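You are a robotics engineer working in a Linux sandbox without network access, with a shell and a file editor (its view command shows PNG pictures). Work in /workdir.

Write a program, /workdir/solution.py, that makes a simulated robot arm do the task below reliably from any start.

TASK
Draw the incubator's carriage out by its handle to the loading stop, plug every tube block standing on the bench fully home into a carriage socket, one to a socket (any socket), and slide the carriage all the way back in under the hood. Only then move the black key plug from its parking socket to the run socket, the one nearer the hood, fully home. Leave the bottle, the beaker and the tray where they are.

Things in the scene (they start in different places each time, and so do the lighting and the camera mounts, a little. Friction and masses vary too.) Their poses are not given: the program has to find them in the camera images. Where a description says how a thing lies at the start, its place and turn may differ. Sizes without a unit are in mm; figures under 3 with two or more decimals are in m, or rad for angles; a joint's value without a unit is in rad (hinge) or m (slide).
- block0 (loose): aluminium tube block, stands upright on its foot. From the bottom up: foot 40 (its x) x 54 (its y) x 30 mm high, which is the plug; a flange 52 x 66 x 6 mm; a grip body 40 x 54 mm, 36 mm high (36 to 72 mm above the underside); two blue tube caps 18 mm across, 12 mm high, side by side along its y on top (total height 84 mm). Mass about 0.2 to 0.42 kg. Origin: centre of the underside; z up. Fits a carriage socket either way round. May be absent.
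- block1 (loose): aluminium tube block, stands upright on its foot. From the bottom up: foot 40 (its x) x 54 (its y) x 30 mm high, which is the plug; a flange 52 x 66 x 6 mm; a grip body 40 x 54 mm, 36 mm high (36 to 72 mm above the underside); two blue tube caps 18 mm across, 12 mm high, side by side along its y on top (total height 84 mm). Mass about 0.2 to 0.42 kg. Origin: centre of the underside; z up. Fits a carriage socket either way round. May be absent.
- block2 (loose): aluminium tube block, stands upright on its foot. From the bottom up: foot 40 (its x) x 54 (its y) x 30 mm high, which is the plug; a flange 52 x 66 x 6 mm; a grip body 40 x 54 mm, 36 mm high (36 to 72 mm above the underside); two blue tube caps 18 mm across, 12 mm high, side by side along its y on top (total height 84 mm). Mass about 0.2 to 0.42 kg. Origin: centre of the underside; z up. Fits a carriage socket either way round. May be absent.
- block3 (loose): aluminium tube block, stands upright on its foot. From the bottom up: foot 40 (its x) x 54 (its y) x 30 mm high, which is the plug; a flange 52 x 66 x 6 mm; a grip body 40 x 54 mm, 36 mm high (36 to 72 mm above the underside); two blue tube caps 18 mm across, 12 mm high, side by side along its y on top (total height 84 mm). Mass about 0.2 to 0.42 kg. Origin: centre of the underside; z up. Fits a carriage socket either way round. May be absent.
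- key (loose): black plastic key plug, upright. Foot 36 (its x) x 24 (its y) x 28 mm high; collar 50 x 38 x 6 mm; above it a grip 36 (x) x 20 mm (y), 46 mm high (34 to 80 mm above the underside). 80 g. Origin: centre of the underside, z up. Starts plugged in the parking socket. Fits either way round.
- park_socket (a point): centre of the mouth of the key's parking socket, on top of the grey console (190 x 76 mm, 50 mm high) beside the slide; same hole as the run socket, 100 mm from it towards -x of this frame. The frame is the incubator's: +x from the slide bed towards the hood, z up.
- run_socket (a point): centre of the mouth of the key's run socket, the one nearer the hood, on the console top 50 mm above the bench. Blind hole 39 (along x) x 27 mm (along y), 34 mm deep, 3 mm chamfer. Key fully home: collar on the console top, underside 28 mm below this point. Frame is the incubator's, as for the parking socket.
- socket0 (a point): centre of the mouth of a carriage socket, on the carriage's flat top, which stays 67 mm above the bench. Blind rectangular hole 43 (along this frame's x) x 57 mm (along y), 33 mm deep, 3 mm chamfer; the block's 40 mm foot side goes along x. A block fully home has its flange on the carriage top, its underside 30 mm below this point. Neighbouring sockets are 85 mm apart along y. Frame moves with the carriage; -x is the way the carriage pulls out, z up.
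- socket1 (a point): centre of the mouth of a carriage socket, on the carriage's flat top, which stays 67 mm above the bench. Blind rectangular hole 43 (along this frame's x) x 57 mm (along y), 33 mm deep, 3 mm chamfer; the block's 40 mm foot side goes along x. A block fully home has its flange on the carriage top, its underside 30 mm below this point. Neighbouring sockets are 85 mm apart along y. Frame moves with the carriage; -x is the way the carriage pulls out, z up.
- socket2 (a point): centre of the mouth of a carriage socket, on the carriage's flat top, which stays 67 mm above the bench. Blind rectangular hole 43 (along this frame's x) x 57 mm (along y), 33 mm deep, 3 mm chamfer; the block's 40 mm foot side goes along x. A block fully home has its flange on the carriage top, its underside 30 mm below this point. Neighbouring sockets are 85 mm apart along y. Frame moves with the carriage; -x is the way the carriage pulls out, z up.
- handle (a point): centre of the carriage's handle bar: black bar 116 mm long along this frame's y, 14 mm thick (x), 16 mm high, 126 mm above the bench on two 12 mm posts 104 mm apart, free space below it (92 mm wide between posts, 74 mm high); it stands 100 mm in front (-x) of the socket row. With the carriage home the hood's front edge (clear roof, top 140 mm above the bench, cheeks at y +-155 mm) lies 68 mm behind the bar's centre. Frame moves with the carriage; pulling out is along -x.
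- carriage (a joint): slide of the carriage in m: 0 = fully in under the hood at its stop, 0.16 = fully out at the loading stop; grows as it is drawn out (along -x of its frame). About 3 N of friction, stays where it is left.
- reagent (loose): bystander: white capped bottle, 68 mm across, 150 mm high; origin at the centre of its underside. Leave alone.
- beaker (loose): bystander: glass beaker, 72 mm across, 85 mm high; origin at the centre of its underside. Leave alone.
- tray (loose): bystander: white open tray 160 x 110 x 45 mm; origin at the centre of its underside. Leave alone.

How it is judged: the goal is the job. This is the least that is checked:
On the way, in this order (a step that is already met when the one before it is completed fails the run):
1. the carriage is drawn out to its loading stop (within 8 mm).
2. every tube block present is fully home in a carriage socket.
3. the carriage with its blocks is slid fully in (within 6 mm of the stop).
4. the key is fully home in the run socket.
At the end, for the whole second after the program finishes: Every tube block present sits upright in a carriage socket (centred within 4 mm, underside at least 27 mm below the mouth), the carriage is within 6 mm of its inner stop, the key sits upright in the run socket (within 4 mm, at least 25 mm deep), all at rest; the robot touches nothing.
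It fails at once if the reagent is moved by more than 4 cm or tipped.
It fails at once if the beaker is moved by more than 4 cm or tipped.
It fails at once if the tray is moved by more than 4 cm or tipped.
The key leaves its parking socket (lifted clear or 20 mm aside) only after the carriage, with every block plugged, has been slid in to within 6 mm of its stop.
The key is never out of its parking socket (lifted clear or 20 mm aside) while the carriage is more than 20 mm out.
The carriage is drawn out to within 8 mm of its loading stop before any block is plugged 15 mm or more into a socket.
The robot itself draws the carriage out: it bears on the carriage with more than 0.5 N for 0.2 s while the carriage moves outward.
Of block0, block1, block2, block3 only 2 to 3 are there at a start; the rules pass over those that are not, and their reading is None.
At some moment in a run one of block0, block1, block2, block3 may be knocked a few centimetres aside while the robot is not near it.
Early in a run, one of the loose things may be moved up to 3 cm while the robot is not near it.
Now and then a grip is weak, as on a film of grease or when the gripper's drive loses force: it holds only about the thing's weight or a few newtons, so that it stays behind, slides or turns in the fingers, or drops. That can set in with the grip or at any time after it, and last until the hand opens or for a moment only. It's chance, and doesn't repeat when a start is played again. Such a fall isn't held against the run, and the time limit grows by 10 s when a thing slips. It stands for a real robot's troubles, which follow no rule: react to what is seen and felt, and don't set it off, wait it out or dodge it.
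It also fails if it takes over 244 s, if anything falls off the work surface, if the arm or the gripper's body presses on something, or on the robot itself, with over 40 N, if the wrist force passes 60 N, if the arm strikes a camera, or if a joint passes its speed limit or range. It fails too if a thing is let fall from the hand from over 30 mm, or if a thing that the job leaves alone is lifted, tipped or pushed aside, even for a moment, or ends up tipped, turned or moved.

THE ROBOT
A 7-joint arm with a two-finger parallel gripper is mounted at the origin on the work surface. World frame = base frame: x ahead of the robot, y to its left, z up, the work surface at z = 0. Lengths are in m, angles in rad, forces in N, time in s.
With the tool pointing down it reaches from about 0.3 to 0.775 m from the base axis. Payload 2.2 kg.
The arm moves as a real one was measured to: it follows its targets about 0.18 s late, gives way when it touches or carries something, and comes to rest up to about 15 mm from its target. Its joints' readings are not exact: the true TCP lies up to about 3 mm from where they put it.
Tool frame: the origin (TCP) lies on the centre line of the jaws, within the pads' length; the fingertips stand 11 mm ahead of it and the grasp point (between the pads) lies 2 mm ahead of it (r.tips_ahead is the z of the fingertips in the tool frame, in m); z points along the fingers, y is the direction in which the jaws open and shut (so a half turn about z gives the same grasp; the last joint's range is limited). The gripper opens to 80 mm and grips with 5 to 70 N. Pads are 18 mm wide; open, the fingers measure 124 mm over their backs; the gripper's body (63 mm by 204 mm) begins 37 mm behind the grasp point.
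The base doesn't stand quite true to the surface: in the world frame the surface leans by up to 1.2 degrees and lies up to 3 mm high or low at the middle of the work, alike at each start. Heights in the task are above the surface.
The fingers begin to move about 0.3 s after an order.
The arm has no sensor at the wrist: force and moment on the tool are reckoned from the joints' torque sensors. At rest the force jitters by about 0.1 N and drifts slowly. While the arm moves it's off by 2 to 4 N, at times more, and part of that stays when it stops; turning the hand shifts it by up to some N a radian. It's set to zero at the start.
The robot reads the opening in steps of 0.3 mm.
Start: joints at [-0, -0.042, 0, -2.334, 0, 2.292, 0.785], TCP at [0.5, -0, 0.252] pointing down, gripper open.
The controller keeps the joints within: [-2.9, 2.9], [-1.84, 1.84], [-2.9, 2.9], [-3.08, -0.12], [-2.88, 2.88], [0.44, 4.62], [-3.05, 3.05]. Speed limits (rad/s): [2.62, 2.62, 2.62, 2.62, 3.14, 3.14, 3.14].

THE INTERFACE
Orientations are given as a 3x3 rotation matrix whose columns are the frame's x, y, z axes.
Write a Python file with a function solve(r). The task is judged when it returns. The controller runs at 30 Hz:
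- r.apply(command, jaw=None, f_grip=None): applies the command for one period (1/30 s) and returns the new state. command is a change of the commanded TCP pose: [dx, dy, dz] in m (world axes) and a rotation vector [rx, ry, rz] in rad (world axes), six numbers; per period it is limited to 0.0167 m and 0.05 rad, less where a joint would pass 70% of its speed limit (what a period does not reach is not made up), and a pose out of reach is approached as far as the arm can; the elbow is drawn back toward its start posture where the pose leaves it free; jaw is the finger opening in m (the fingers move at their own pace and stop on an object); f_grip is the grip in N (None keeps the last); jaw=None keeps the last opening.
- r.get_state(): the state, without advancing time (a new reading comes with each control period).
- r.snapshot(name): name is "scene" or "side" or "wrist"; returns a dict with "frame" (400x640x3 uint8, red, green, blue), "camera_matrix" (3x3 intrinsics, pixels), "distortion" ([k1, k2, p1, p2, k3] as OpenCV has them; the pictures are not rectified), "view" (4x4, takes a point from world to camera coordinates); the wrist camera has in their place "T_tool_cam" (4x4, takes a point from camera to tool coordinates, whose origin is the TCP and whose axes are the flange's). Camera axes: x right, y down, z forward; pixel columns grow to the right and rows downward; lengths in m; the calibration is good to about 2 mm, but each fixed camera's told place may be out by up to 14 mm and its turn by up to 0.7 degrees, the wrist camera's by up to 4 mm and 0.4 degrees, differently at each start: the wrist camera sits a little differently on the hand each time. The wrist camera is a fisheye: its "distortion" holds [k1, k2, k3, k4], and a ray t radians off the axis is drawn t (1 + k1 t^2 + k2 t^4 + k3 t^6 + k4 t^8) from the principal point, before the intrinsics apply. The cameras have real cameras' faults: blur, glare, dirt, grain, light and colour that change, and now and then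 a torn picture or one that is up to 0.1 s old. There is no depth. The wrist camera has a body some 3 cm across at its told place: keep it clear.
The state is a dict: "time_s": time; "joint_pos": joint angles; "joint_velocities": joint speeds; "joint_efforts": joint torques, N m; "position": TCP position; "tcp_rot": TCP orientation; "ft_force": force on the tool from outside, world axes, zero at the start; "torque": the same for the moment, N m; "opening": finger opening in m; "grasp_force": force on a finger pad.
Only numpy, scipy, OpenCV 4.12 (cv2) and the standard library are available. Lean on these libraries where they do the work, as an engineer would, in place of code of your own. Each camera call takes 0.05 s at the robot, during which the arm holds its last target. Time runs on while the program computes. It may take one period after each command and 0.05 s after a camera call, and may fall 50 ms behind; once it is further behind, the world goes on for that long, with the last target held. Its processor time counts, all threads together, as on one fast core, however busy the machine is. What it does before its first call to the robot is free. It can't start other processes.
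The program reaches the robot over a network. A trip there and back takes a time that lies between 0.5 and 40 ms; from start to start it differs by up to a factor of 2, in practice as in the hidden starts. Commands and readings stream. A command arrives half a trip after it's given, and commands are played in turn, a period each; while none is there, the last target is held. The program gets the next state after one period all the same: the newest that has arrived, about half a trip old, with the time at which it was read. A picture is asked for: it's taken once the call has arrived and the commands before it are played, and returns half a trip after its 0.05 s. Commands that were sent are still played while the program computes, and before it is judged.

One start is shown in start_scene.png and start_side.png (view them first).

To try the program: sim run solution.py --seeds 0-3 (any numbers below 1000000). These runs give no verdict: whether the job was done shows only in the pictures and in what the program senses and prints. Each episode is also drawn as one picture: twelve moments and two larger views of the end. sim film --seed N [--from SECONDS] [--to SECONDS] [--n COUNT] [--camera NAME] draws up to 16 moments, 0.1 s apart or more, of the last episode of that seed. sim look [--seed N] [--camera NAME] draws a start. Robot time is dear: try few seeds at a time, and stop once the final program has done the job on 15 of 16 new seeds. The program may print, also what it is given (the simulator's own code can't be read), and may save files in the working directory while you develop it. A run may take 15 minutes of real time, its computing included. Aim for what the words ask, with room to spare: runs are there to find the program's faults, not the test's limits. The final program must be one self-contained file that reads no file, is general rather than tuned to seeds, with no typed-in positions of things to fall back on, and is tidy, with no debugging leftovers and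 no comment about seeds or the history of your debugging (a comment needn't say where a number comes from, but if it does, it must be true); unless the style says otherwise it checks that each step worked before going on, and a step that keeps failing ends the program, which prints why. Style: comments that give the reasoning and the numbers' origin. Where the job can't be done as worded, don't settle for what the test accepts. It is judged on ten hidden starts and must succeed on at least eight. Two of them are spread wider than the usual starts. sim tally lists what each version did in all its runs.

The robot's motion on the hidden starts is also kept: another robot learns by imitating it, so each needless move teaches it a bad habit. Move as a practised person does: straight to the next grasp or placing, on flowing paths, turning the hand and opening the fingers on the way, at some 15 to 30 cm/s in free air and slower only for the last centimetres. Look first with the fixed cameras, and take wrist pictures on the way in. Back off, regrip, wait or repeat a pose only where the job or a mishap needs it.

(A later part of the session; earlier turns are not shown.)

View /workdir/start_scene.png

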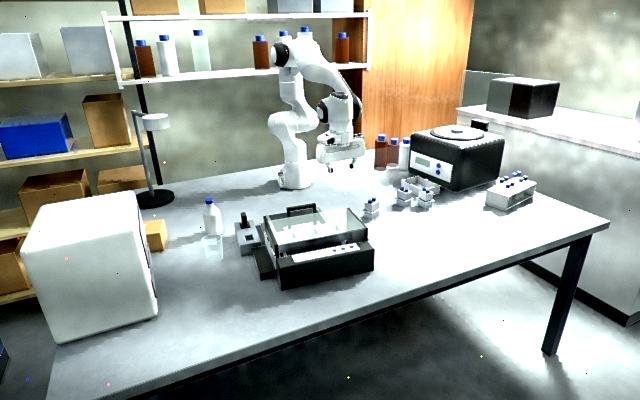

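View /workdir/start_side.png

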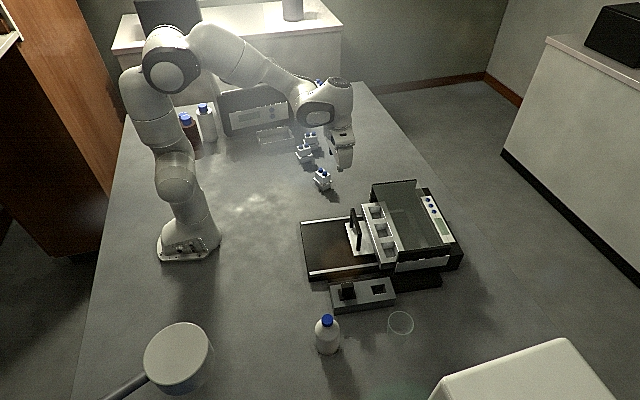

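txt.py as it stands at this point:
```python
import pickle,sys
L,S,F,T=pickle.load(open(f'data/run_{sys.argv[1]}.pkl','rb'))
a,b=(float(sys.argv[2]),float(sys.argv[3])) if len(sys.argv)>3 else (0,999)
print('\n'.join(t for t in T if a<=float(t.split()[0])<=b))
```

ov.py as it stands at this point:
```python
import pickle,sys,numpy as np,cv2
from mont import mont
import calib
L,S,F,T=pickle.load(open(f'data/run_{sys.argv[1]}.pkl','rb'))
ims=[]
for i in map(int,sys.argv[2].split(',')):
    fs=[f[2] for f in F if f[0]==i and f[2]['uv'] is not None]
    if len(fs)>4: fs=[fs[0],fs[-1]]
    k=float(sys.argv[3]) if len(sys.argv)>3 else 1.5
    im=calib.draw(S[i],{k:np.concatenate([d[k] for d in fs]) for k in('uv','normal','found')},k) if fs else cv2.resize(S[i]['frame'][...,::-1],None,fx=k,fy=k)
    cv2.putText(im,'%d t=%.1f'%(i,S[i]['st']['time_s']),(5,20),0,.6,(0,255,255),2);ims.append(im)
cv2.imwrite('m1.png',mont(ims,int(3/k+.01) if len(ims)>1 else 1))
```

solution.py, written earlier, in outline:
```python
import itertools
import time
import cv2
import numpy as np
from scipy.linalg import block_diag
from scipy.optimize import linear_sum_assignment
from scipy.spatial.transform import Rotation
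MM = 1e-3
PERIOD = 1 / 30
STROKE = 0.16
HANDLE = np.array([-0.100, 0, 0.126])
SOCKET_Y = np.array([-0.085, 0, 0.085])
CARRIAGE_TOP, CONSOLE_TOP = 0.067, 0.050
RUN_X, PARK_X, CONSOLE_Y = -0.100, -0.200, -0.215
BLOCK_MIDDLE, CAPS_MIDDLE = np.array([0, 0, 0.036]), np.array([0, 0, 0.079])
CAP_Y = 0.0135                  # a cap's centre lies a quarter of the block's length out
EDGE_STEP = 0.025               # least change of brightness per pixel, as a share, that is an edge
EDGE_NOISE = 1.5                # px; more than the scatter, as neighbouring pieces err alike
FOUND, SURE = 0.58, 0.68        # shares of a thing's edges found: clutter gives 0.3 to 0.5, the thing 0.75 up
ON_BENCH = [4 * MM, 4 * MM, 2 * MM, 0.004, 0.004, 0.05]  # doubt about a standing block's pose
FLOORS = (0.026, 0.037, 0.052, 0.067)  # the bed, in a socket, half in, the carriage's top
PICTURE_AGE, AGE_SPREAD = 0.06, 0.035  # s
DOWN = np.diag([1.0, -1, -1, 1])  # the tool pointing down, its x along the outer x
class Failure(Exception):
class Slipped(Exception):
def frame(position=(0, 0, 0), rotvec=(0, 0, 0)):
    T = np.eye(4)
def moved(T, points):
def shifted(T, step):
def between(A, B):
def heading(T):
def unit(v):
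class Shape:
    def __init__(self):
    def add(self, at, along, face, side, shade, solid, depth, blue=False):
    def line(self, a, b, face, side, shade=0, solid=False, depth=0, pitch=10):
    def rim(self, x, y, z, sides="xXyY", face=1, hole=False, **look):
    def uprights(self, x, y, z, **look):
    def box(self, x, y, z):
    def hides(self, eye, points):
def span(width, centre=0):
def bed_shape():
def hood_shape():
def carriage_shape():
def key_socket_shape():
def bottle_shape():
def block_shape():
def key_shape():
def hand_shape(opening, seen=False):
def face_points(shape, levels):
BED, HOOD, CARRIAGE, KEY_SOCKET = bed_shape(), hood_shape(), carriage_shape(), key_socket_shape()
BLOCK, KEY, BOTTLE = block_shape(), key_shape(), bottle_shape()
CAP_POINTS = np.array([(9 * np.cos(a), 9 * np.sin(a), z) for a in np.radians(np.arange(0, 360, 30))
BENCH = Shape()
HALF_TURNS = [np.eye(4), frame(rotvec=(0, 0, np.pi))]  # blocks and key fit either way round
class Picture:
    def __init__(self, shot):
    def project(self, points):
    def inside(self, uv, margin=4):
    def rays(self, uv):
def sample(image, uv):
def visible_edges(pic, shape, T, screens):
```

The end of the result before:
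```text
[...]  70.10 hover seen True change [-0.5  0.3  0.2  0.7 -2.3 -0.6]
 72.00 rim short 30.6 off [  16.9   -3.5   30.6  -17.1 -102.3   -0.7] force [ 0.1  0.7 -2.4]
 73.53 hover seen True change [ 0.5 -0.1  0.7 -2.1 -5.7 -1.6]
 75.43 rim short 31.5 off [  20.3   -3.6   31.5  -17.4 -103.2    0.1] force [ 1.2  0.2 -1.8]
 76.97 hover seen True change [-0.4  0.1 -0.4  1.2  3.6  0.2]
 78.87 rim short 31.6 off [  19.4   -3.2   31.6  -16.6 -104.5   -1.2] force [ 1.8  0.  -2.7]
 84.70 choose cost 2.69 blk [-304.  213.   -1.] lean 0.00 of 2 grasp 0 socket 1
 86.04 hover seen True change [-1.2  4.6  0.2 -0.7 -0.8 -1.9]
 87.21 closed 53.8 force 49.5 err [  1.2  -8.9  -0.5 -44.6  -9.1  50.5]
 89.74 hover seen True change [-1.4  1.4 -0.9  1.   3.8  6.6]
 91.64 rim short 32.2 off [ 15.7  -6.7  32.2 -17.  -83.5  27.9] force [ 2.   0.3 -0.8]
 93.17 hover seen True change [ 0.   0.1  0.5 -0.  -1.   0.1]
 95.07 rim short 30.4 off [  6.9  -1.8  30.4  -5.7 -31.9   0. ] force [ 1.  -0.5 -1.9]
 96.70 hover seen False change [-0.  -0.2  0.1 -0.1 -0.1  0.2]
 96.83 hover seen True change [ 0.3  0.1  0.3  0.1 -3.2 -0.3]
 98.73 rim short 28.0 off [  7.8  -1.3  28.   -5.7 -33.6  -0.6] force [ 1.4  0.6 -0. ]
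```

```bash
cd /workdir; python3 - <<'P'
import pickle,numpy as np
np.set_printoptions(suppress=True,precision=2,linewidth=220)
import solution as s
L=pickle.load(open('data/run_21.pkl','rb'))[0]
for l in L[::15]:
    if 22<l['time_s']<47:
        P=np.eye(4);P[:3,:3]=l['tcp_rot'];P[:3,3]=l['position']
        print('%.1f'%l['time_s'],np.array(l['joint_pos']),'r %.2f'%np.hypot(*l['position'][:2]),np.round((s.tool_coordinates(P)-l['exp'])*1e3),np.round(l['trim']*100,1))
P
python3 - <<'P'
import pickle,cv2,numpy as np
A=pickle.load(open('data/run_22.pkl','rb'))[1]
print(len(A))
ims=[x['frame'][...,::-1] for x in A[-4:]]
cv2.imwrite('m1.png',cv2.resize(np.vstack([np.hstack(ims[i:i+2]) for i in (0,2)]),None,fx=1.3,fy=1.3))
P
python3 txt.py 22 39 50 | grep stand | awk '{ if ($0 ~ /\] 0\.[6-9]/) print }' | cut -c1-120
```

View /workdir/m1.png

```text
22.1 [-0.33  0.47 -0.12 -2.08  0.07  2.56 -2.74] r 0.59 [-0.  0. -1. -2.  2.  3.] [-0.5  0.1  0.1  0.4  0.1  0.1 -0.3]
22.6 [-0.34  0.45 -0.11 -2.08  0.07  2.55 -2.74] r 0.59 [ 2. -0.  0.  1. -6.  3.] [-0.6  0.3 -0.   0.2  0.1  0.  -0.3]
23.1 [-0.34  0.3  -0.1  -2.12  0.05  2.44 -2.65] r 0.58 [ 0. -0. -1.  1. -0. -1.] [-0.7  0.3 -0.3 -0.4 -0.  -0.2 -0.2]
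23.6 [-0.34  0.23 -0.09 -2.23  0.08  2.52 -2.46] r 0.56 [ 0. -1. -1. -0. -1. -2.] [-0.6 -0.1 -0.1 -0.1  0.  -0.2 -0.2]
24.1 [-0.33  0.12 -0.06 -2.42  0.18  2.66 -2.14] r 0.52 [ 0. -1. -1.  0. -1. -3.] [-0.3 -0.3  0.2 -0.  -0.1 -0.3 -0.3]
24.6 [-0.3  -0.02 -0.02 -2.64  0.4   2.81 -1.79] r 0.47 [ 0. -0. -0.  1.  0. -3.] [-0.2 -0.4  0.3 -0.  -0.2 -0.3 -0.3]
25.1 [-0.17 -0.15 -0.   -2.82  0.83  2.95 -1.54] r 0.41 [-0. -0. -0. -1.  2. -1.] [-0.1 -0.5  0.3  0.1 -0.2 -0.3 -0.4]
25.6 [ 0.05 -0.21 -0.04 -2.89  1.54  3.04 -1.6 ] r 0.36 [-3. -1. -1.  3.  3. -3.] [ 0.  -0.7  0.3  0.4 -0.2 -0.3 -0.5]
26.2 [ 0.03 -0.16  0.02 -2.87  2.33  2.98 -1.96] r 0.33 [ 1.  3. -0. 10.  3. 14.] [-0.3 -0.7  0.6  0.8  0.3 -0.2 -0.5]
26.7 [-0.04 -0.1   0.05 -2.89  2.61  2.87 -2.09] r 0.31 [-1.  0.  0. -0. -2.  4.] [-0.6 -0.9  0.4  0.8  0.4 -0.  -0.5]
27.2 [-0.06 -0.05  0.06 -2.89  2.67  2.82 -2.13] r 0.31 [-1. -0. -0. -2.  2.  3.] [-0.5 -0.8  0.4  0.9  0.3 -0.1 -0.3]
27.8 [-0.07  0.01  0.06 -2.88  2.72  2.77 -2.18] r 0.31 [1. 2. 0. 4. 0. 4.] [-0.7 -0.7  0.1  0.8  0.3 -0.1 -0.2]
28.3 [-0.07  0.18 -0.   -2.85  2.79  2.63 -2.28] r 0.31 [-1. -3.  0. -6. -0. -5.] [-0.9 -0.4 -0.2  0.6  0.4  0.  -0.3]
28.8 [-0.02  0.19 -0.03 -2.84  2.79  2.63 -2.28] r 0.31 [ 0. -0. -1. -3.  3. 10.] [-0.7 -0.6  0.2  0.8  0.4 -0.1 -0.3]
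29.3 [ 0.02  0.05 -0.02 -2.84  2.71  2.82 -2.12] r 0.31 [ 1. -3. -2. -3. 11. -2.] [-0.4 -1.1  0.6  0.8  0.3 -0.6 -0.2]
29.8 [ 0.08  0.05  0.14 -2.78  2.1   3.08 -1.33] r 0.33 [  2.  -7.   1.  11. -78. 111.] [ 0.3 -1.   1.5  0.3  0.6 -0.4 -0.3]
30.3 [ 0.08  0.04  0.22 -2.89  1.15  3.08 -0.42] r 0.34 [ -15.  -16.   -2.   15. -418.  359.] [ 1.1 -1.   2.2 -1.5 -0.2 -0.6 -0.3]
30.8 [-0.02  0.    0.25 -2.89  0.46  2.92  0.46] r 0.35 [ -30.  -16.    7.   26. -681.  201.] [-1.3 -1.7 -0.6 -1.7 -0.2 -0.6  0.5]
31.3 [-0.03  0.2   0.15 -2.51  0.15  2.27  0.85] r 0.37 [ -14.  -20.   11.   18. -322.   65.] [-2.3 -0.5 -2.8 -1.4 -0.7 -1.2  1.1]
31.8 [ 0.    0.39  0.13 -2.28  0.12  1.98  0.94] r 0.38 [ -6.  -9.  -1.   3. -72.  24.] [ 0.1  0.9 -0.9 -1.3 -0.7 -2.1  1.2]
32.3 [ 0.02  0.44  0.12 -2.26  0.12  1.98  0.96] r 0.38 [ -6.  -7.  -1.  -2. -51.   7.] [ 0.7  2.2 -0.4 -1.2 -0.3 -2.9  1.7]
32.8 [ 0.03  0.45  0.11 -2.25  0.12  1.99  0.97] r 0.38 [  0.  -1.   0.  -2. -13.  -4.] [ 1.   2.9 -0.  -1.1 -0.1 -3.   1.8]
33.3 [ 0.04  0.43  0.1  -2.27  0.12  2.02  0.97] r 0.38 [ -1.  -1.  -2.  -5. -28.  -5.] [ 1.2  3.   0.4 -1.   0.1 -3.   1.6]
33.8 [ 0.11  0.05  0.1  -2.6   0.02  2.43  1.11] r 0.39 [  9.  -1.   2. -39. -56.  -1.] [ 0.4  3.   0.5 -0.3  0.9 -3.   1.4]
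34.3 [ 0.15 -0.32  0.09 -2.73 -0.03  2.43  1.18] r 0.39 [  2.  -3.  -4. -23. -27.  -4.] [ 1.3  2.4  0.1  0.4  1.8 -3.   1.1]
34.9 [ 0.18 -0.37  0.07 -2.7  -0.02  2.35  1.17] r 0.39 [  1.  -0.  -1. -11. -19.   5.] [ 2.1  2.1 -0.2  1.1  2.7 -3.   0.8]
35.4 [ 0.17 -0.37  0.08 -2.7  -0.    2.34  1.41] r 0.39 [ 0.  1. -1. -5. -7. -4.] [ 2.2  2.2 -0.6  1.2  3.  -3.   0.7]
35.9 [ 0.09 -0.37  0.16 -2.68  0.    2.3   1.99] r 0.39 [ -1.  -1.   1. -33.  15.  -0.] [ 2.4  2.1 -1.3  1.2  3.  -2.6  0.5]
36.5 [ 0.02 -0.24  0.22 -2.71  0.    2.41  2.55] r 0.38 [ -3.  -2.  -1. -37.  56.  17.] [ 2.9  1.5 -2.3  0.6  3.  -2.   0.3]
37.0 [-0.02  0.01  0.23 -2.74 -0.2   2.68  2.84] r 0.38 [ -6.  -4.  -2. -70.  51.  25.] [ 3.   1.2 -2.8 -0.4  3.  -1.5  0. ]
37.5 [-0.    0.06  0.19 -2.74 -0.27  2.73  2.88] r 0.38 [ -7.  -7.  -3. -79.  47.  28.] [ 2.8  1.3 -2.  -1.8  3.  -1.1 -0.2]
38.0 [ 0.01  0.04  0.17 -2.73 -0.24  2.71  2.83] r 0.39 [ -9.  -7.  -5. -71.  33.  35.] [ 2.7  0.8 -0.8 -2.3  3.  -0.4 -0.5]
38.5 [ 0.03  0.1   0.12 -2.65 -0.24  2.72  2.78] r 0.42 [ -7.  -3.  -3. -61.  11.  48.] [ 2.5  0.4  0.5 -1.1  3.   0.9 -0.8]
39.1 [ 0.07  0.15  0.07 -2.65 -0.25  2.79  2.79] r 0.42 [ -2.  -2.  -1. -47.  -4.  54.] [ 1.9 -0.5  1.9  0.2  3.   2.  -1.1]
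39.6 [ 0.12  0.26  0.01 -2.63 -0.3   2.89  2.83] r 0.42 [ -2.  -1.  -1. -44.  -8.  64.] [ 1.2 -0.7  3.   0.6  3.   2.5 -1.3]
40.1 [ 0.13  0.26  0.   -2.63 -0.3   2.89  2.83] r 0.42 [  0.  -2.  -1. -43. -12.  64.] [ 0.7 -0.8  3.   0.7  3.   2.7 -1.4]
40.6 [ 0.12  0.01  0.01 -2.64 -0.17  2.67  2.62] r 0.43 [  3.  -7.   2. -48. -20.  78.] [ 0.4 -0.3  3.  -0.3  3.   2.4 -1.7]
41.1 [ 0.07 -0.05 -0.07 -2.56 -0.12  2.56  2.02] r 0.46 [  2.  -3.   1. -34. -50.  77.] [ 0.5 -0.7  2.6  0.8  3.   2.1 -1.3]
41.6 [-0.07  0.09 -0.13 -2.38 -0.01  2.58  1.19] r 0.52 [  7.  -2.   1. -11. -92.   7.] [ 0.7 -0.2  2.7  1.6  3.   1.5 -0.8]
42.1 [-0.21  0.27 -0.09 -2.2   0.07  2.59  0.54] r 0.58 [  10.   -6.    3.    3. -112.   50.] [ 1.6 -0.6  2.1  3.   2.2  1.3 -0.5]
42.7 [-0.24  0.32 -0.08 -2.18  0.07  2.62  0.49] r 0.59 [  13.   -9.    8.   -3. -118.   49.] [ 2.3 -2.   0.7  3.   1.3  1.3 -0.3]
43.2 [-0.24  0.33 -0.07 -2.21  0.06  2.67  0.49] r 0.58 [  10.   -9.    7.   -9. -112.   54.] [ 3.  -2.6 -0.7  3.   0.4  1.1 -0.1]
43.7 [-0.24  0.35 -0.07 -2.21  0.02  2.7   0.53] r 0.58 [  11.  -10.   16.  -32. -115.   55.] [ 3.  -3.  -2.   3.  -0.5  1.6  0.1]
44.2 [-0.24  0.35 -0.07 -2.21  0.    2.71  0.56] r 0.58 [  12.  -10.   16.  -38. -117.   39.] [ 3.  -3.  -2.1  3.  -0.6  2.3  0.5]
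44.7 [-0.24  0.35 -0.07 -2.21  0.    2.72  0.57] r 0.59 [ 1. -0.  1. -1. -4. -2.] [ 3.  -3.  -1.6  3.  -0.5  2.9  0.8]
45.2 [-0.25  0.3  -0.07 -2.25 -0.01  2.83  0.57] r 0.60 [  13.   -6.   11.  -40. -131.    6.] [ 3.  -3.  -1.   3.  -0.4  2.7  0.8]
45.7 [-0.25  0.28 -0.06 -2.23 -0.01  2.67  0.59] r 0.58 [  10.   -6.    8.  -37. -124.   16.] [ 3.  -2.6 -0.8  3.  -0.4  2.3  1.2]
46.3 [-0.25  0.32 -0.06 -2.22 -0.01  2.68  0.61] r 0.58 [  11.   -5.    5.  -34. -111.    5.] [ 3.  -2.  -0.4  3.  -0.3  1.7  1.4]
46.8 [-0.25  0.33 -0.05 -2.2  -0.01  2.65  0.61] r 0.58 [  12.   -4.    7.  -31. -110.    3.] [ 3.  -2.1 -0.2  3.  -0.3  1.4  1.5]
28
 44.25   stand[26] at [ -30. -237.   70.] [51 31] 0.61 dx [ -0.    2.2  -0.6  28.2 -10.1  -5.8   2. ] v 1
 47.09   stand[27] at [ -74. -173.   64.] [36 28] 0.78 dx [  0.3  -0.   -2.  -20.6  47.3   2.2   1.6] v 10
 47.09   stand[27] at [ -76. -171.   70.] [40 30] 0.75 dx [ -0.2  -1.7   3.7  71.4 -45.5   2.8  -1.9] v 10
 47.09   stand[27] at [ -97. -144.   64.] [31 23] 0.74 dx [ 1.6  0.  -3.3 22.7 66.5  8.9  2.9] v 10
```

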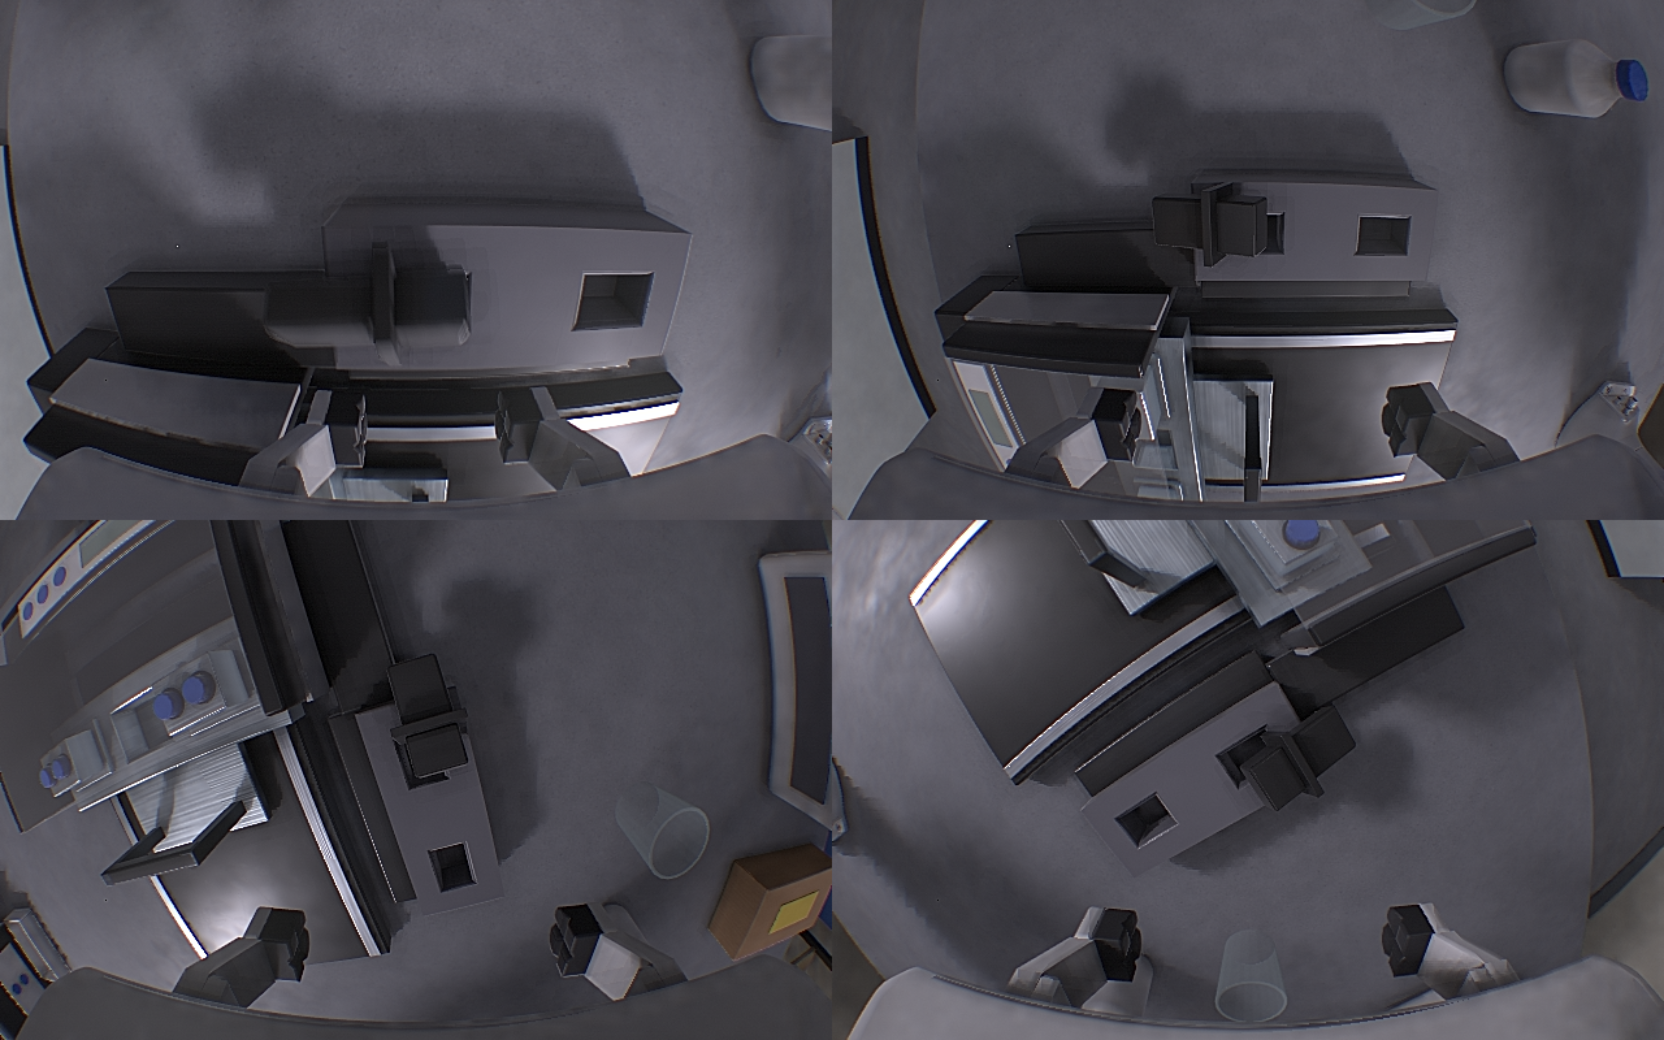

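```bash
cd /workdir; export OPENBLAS_NUM_THREADS=1; python3 txt.py 22 12 29 | cut -c1-190; python3 - <<'P'
import pickle,numpy as np,re
import solution as s
np.set_printoptions(suppress=True,precision=1,linewidth=200)
L,S,F,T=pickle.load(open('data/run_22.pkl','rb'))
print([(i,round(d['st']['time_s'],1)) for i,d in enumerate(S)][5:16])
inc,slide=S[9]['scene'][:2]
for a,b in ((15.3,15.9),(18.3,18.8)):
  for l in L:
    if a<l['time_s']<b:
        P=np.eye(4);P[:3,:3]=l['tcp_rot'];P[:3,3]=l['position'];P=np.linalg.inv(inc)@P
        print('%.2f'%l['time_s'],(s.moved(P,(0,0,.06))-(-slide,-.085,.067))*1e3,P[:2,2]*1e3,np.array(l['ft_force']),np.array(l['torque'])*1e3)
P
python3 ov.py 22 8,9,10 2
```

View /workdir/m1.png

```text
 13.52   held[7] [94 66] 0.70 dx [-0.3 -0.8 -2.9  2.1  8.9 -2.3] at [-0.2 -0.9 57.6] grip 49.7
 13.55   inc[7] [103  82  72  47  51  50  24  10] dx [-0.1 -0.2  1.7  7.4 -7.  -2.5 -0.2] mount [-0.5 -0.6 -0.9 -4.2 -4.4  5.9] age -11 v 227 q 158.9
 14.82   held[8] [94 73] 0.78 dx [-0.1 -0.8 -3.2  1.6 11.7 -1.6] at [ 0.2 -0.9 57.3] grip 49.7
 14.85   inc[8] [113 103  67  61  51  47  24  14] dx [-0.4 -2.2 -2.2 -2.3 -1.2 -0.2  0.5] mount [-0.6 -0.7 -1.  -0.9 -4.4  6.1] age -5 v 25 q 159.5
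 14.85 hover seen True change [-1.3 -1.9 -2.4 -1.9  1.6  0.4]
 16.75 rim short 30.5 off [ 0.5 -0.1 30.5  1.  -3.4  6.1] force [-0.1 -0.1  1.6]
 16.75 travel top 22 rise 22 across [-2.  0. -0. -1.  3. -6.] up 0.75 wait 0.00 span 0.80 sink 0.15 down 0.75
 17.85   held[9] [94 69] 0.73 dx [ 0.4 -0.9 -3.1  2.4 10.9 -2.1] at [ 0.6 -1.  57.4] grip 49.7
 17.88   inc[9] [114  97  68  64  51  51  19  10] dx [-0.3  0.3  0.3  0.2  0.3 -0.6  0.2] mount [-0.5 -0.7 -1.1 -1.  -4.5  6.3] age 12 v 17 q 159.7
 17.88 hover seen True change [-1.   0.3  0.4 -0.6 -0.5 -1.1]
 19.28 lowered short 0.7 off [-0.7  0.2  0.7 -0.8  0.2  1.1] force [-1.7  0.1 -3.7] err [ 1.1  0.5  4.7 -0.9  0.2  1.1]
 19.28   held[10] [75 55] 0.73 dx [-0.3 -0.9 -3.  -0.2  2.1  0.3] at [-0.5 -0.9 57.5] grip 49.7
 19.28   inc[10] [100  86  58  49  30  30  19  17] dx [ 0.2  1.2  1.2  1.5  0.7  0.5 -0.1] mount [-0.4 -0.6 -1.  -0.4 -5.5  5.8] age 16 v 5 q 159.6
 19.28 seen short -0.8 off [-2.4 -0.9 -0.8 -4.8  8.8 -2.1]
 19.72 choose cost 3.73 blk [-240.  392.    0.] lean 0.00 of 1 grasp 2 socket 2
 19.72 travel top 54 rise 20 across [-103.  474.  -12.    5.  -11.  862.] up 0.75 wait 0.35 span 2.93 sink 1.95 down 1.47
 22.24   inc[11] [56 42 30 20  0  0  0  0] dx [ 1.7  0.5  1.6  1.6  2.6 -0.6 -0.1] mount [-0.7 -0.7 -1.  -0.6 -6.5  6.7] age -53 v 243 q 159.5
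 22.31   stand[11] at [-247.  403.   -0.] [137  96] 0.70 dx [ -0.1  -4.1   0.2   0.4  -0.6 -12.9  -3.5] v 243
 23.31   inc[12] [0 0 0 0 0 0 0 0] dx [0. 0. 0. 0. 0. 0. 0.] mount [-0.4 -0.6 -1.  -0.4 -5.5  5.8] age 0 v 25 q 159.6
 23.38   stand[12] at [-250.  405.    0.] [124 108] 0.87 dx [ -1.4  -0.7   1.2   0.3   0.9 -12.7   9.6] v 25
 23.38 hover seen True change [  0.1   1.5   1.    1.3  -0.7 -12.7]
 24.51 closed 53.8 force 50.1 err [ 0.4 -0.   0.5  2.   1.6 -7.1]
 24.51 travel top 90 rise 89 across [ 106. -317.    8.   -1.    1. -915.] up 0.75 wait 0.15 span 2.02 sink 1.30 down 1.01
 26.17   held[13] [92 65] 0.71 dx [ 0.1 -0.6 -2.5 -1.1 10.5 -0.2] at [ 0.5 -0.6 58. ] grip 50.0
 26.20   inc[13] [88 61 58 27 23 23  4  4] dx [ 2.4 -2.1 -0.4  0.8 -4.3  3.3  0.2] mount [-0.4 -0.7 -1.  -0.5 -5.9  6.1] age 3 v 252 q 159.8
 27.03   held[14] [92 64] 0.70 dx [ 0.5 -0.6 -2.5 -1.3  8.1  0.9] at [ 0.8 -0.6 58. ] grip 50.0
 27.07   inc[14] [87 75 57 51 22 19 17 12] dx [ 2.1  0.2  1.4  1.3 -3.9 -0.5  0.1] mount [-0.3 -0.6 -1.  -0.6 -5.8  6. ] age -1 v 25 q 159.7
 27.07 hover seen True change [ 1.1  0.   0.9  1.6 -6.4  0.6]
 28.40 lowered short 0.4 off [-0.3 -0.1  0.4  7.5 -1.  -5.1] force [-1.1 -0.8 -1.3] err [ 0.4 -0.4  4.4  7.6 -0.6 -5. ]
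 28.40   held[15] [75 54] 0.72 dx [ 0.1 -0.8 -2.5 -1.1 -2.4 -0.3] at [-0.3 -0.7 58. ] grip 50.0
 28.40   inc[15] [65 49 22 19  0  0  0  0] dx [ 0.3  0.6  1.   1.4 -0.9  0.5 -0.3] mount [-0.2 -0.5 -1.  -0.  -6.3  5.8] age -4 v 3 q 159.5
 28.40 seen short -0.8 off [-2.1 -0.4 -0.8  6.5 10.8 -4.4]
 28.82 travel top 76 rise 76 across [  -95.   -88.     1.    -7.    -8. -1566.] up 0.75 wait 0.25 span 2.27 sink 1.50 down 1.14
[(5, 8.3), (6, 9.5), (7, 13.4), (8, 14.7), (9, 17.7), (10, 19.3), (11, 22.1), (12, 23.2), (13, 26.1), (14, 26.9), (15, 28.4)]
15.32 [-1.2 -0.3  1.7] [-10.5   0.2] [-0.1 -0.7 -2.5] [ 68.3 -90.  -62.7]
15.35 [-1.2 -0.2  0.9] [-10.5   0.3] [-0.2 -0.3 -2.2] [ 174.7 -124.1   -7.4]
15.38 [-1.2 -0.2 -0.1] [-10.7   0.2] [-1.1 -0.5 -2.2] [149.7 -16.5 103.3]
15.42 [-1.2 -0.1 -1.1] [-10.8   0.1] [-1.3 -1.4 -1.9] [ 87.4 -21.2  33.7]
15.45 [-1.3 -0.  -2.1] [-11.   0.] [-2.8 -0.5  3.6] [107.5 264.5 -98. ]
15.48 [-0.9 -0.1 -2.3] [-9.6 -0.7] [-1.2 -0.2  2.5] [ 218.5 -129.4   85.1]
15.52 [-0.1 -0.2 -2.1] [-7.  -1.6] [-1.6 -0.6  2. ] [  5.1  84.  102. ]
15.55 [ 0.3 -0.3 -2.1] [-5.7 -2.1] [-1.8 -0.3  1.8] [120.3  90.1 127.5]
15.58 [ 0.4 -0.3 -2.1] [-5.3 -2.3] [-2.3 -0.2  1.9] [118.  176.9 189.2]
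15.62 [ 0.4 -0.3 -2.1] [-5.3 -2.3] [-2.8  0.1  2.6] [189.5 249.9 182.4]
15.65 [ 0.4 -0.3 -2.1] [-5.3 -2.1] [-2.8 -0.1  2.9] [154.8 240.3 191.2]
15.68 [ 0.4 -0.4 -2.1] [-5.3 -2. ] [-3.3 -0.1  3.7] [191.7 315.8 178. ]
15.72 [ 0.4 -0.4 -2.1] [-5.2 -1.9] [-2.8 -0.2  2.9] [122.3 247.2 184.1]
15.75 [ 0.4 -0.4 -2.1] [-5.1 -1.9] [-2.6 -0.2  3. ] [145.1 226.3 123.7]
15.78 [ 0.5 -0.5 -2.2] [-5.1 -1.9] [-2.6 -0.1  3.4] [174.1 198.3 112.9]
15.82 [ 0.6 -0.5 -2.2] [-5.  -1.9] [-2.4 -0.3  3.5] [157.4 199.7  82.9]
15.85 [ 0.7 -0.6 -2.2] [-4.9 -2. ] [-2.4 -0.2  3.9] [201.7 167.5  91.2]
15.88 [ 0.7 -0.7 -2.2] [-4.9 -2.1] [-2.4 -0.   3.8] [202.9 166.9  91.2]
18.32 [-3.7 -0.5  2.6] [-13.7  -1.7] [ 1.  -0.1 -1.2] [ 338.7 -384.9 -152.7]
18.35 [-3.7 -0.5  1.8] [-13.6  -1.8] [ 0.3 -0.7 -1.1] [ 282.6 -308.6 -126.7]
18.38 [-3.7 -0.6  1. ] [-13.4  -1.9] [ 0.5 -0.4 -1.5] [ 264.4 -276.4  -96.7]
18.42 [-3.6 -0.5  0.1] [-13.3  -1.9] [ 0.3 -0.  -1.6] [ 284.5 -235.8  -47.8]
18.45 [-3.6 -0.6 -0.9] [-13.3  -1.9] [ 0.2  0.3 -2.1] [ 254.7 -164.    15.1]
18.48 [-3.6 -0.6 -1.9] [-13.1  -2. ] [ 0.4 -0.4 -2.9] [ 58.5 -93.8 -95.5]
18.52 [-3.4 -0.7 -2.6] [-12.1  -2.3] [ 0.7 -0.7 -2.2] [  94.5 -272.5 -167.6]
18.55 [-3.2 -0.7 -3.3] [-11.5  -2.5] [ 1.5 -1.  -2.4] [  55.4 -275.6 -318.4]
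18.58 [-3.3 -0.6 -4.2] [-11.7  -2.4] [ 1.5 -1.4 -2.5] [ -16.4 -248.1 -345.4]
18.62 [-3.4 -0.5 -5.1] [-12.   -2.2] [ 0.9 -1.2 -2.9] [ -14.2 -182.3 -252. ]
18.65 [-3.5 -0.4 -6.1] [-12.4  -2. ] [ 0.9 -0.9 -2.8] [  54.9 -266.8 -175.7]
18.68 [-3.5 -0.4 -7.1] [-12.3  -2. ] [ 0.9 -0.1 -2.9] [ 113.8 -246.1  -65.4]
18.72 [-3.5 -0.3 -8.1] [-12.3  -1.9] [ 1.3  0.1 -2.2] [ 244.5 -358.2  -70.6]
18.75 [-3.5 -0.1 -9. ] [-12.3  -1.8] [ 1.1  0.3 -2.4] [ 227.6 -328.2  -43.3]
18.78 [-3.5 -0.1 -9.9] [-12.4  -1.8] [ 0.4 -0.8 -2.4] [  73.5 -235.4  -75.3]
```

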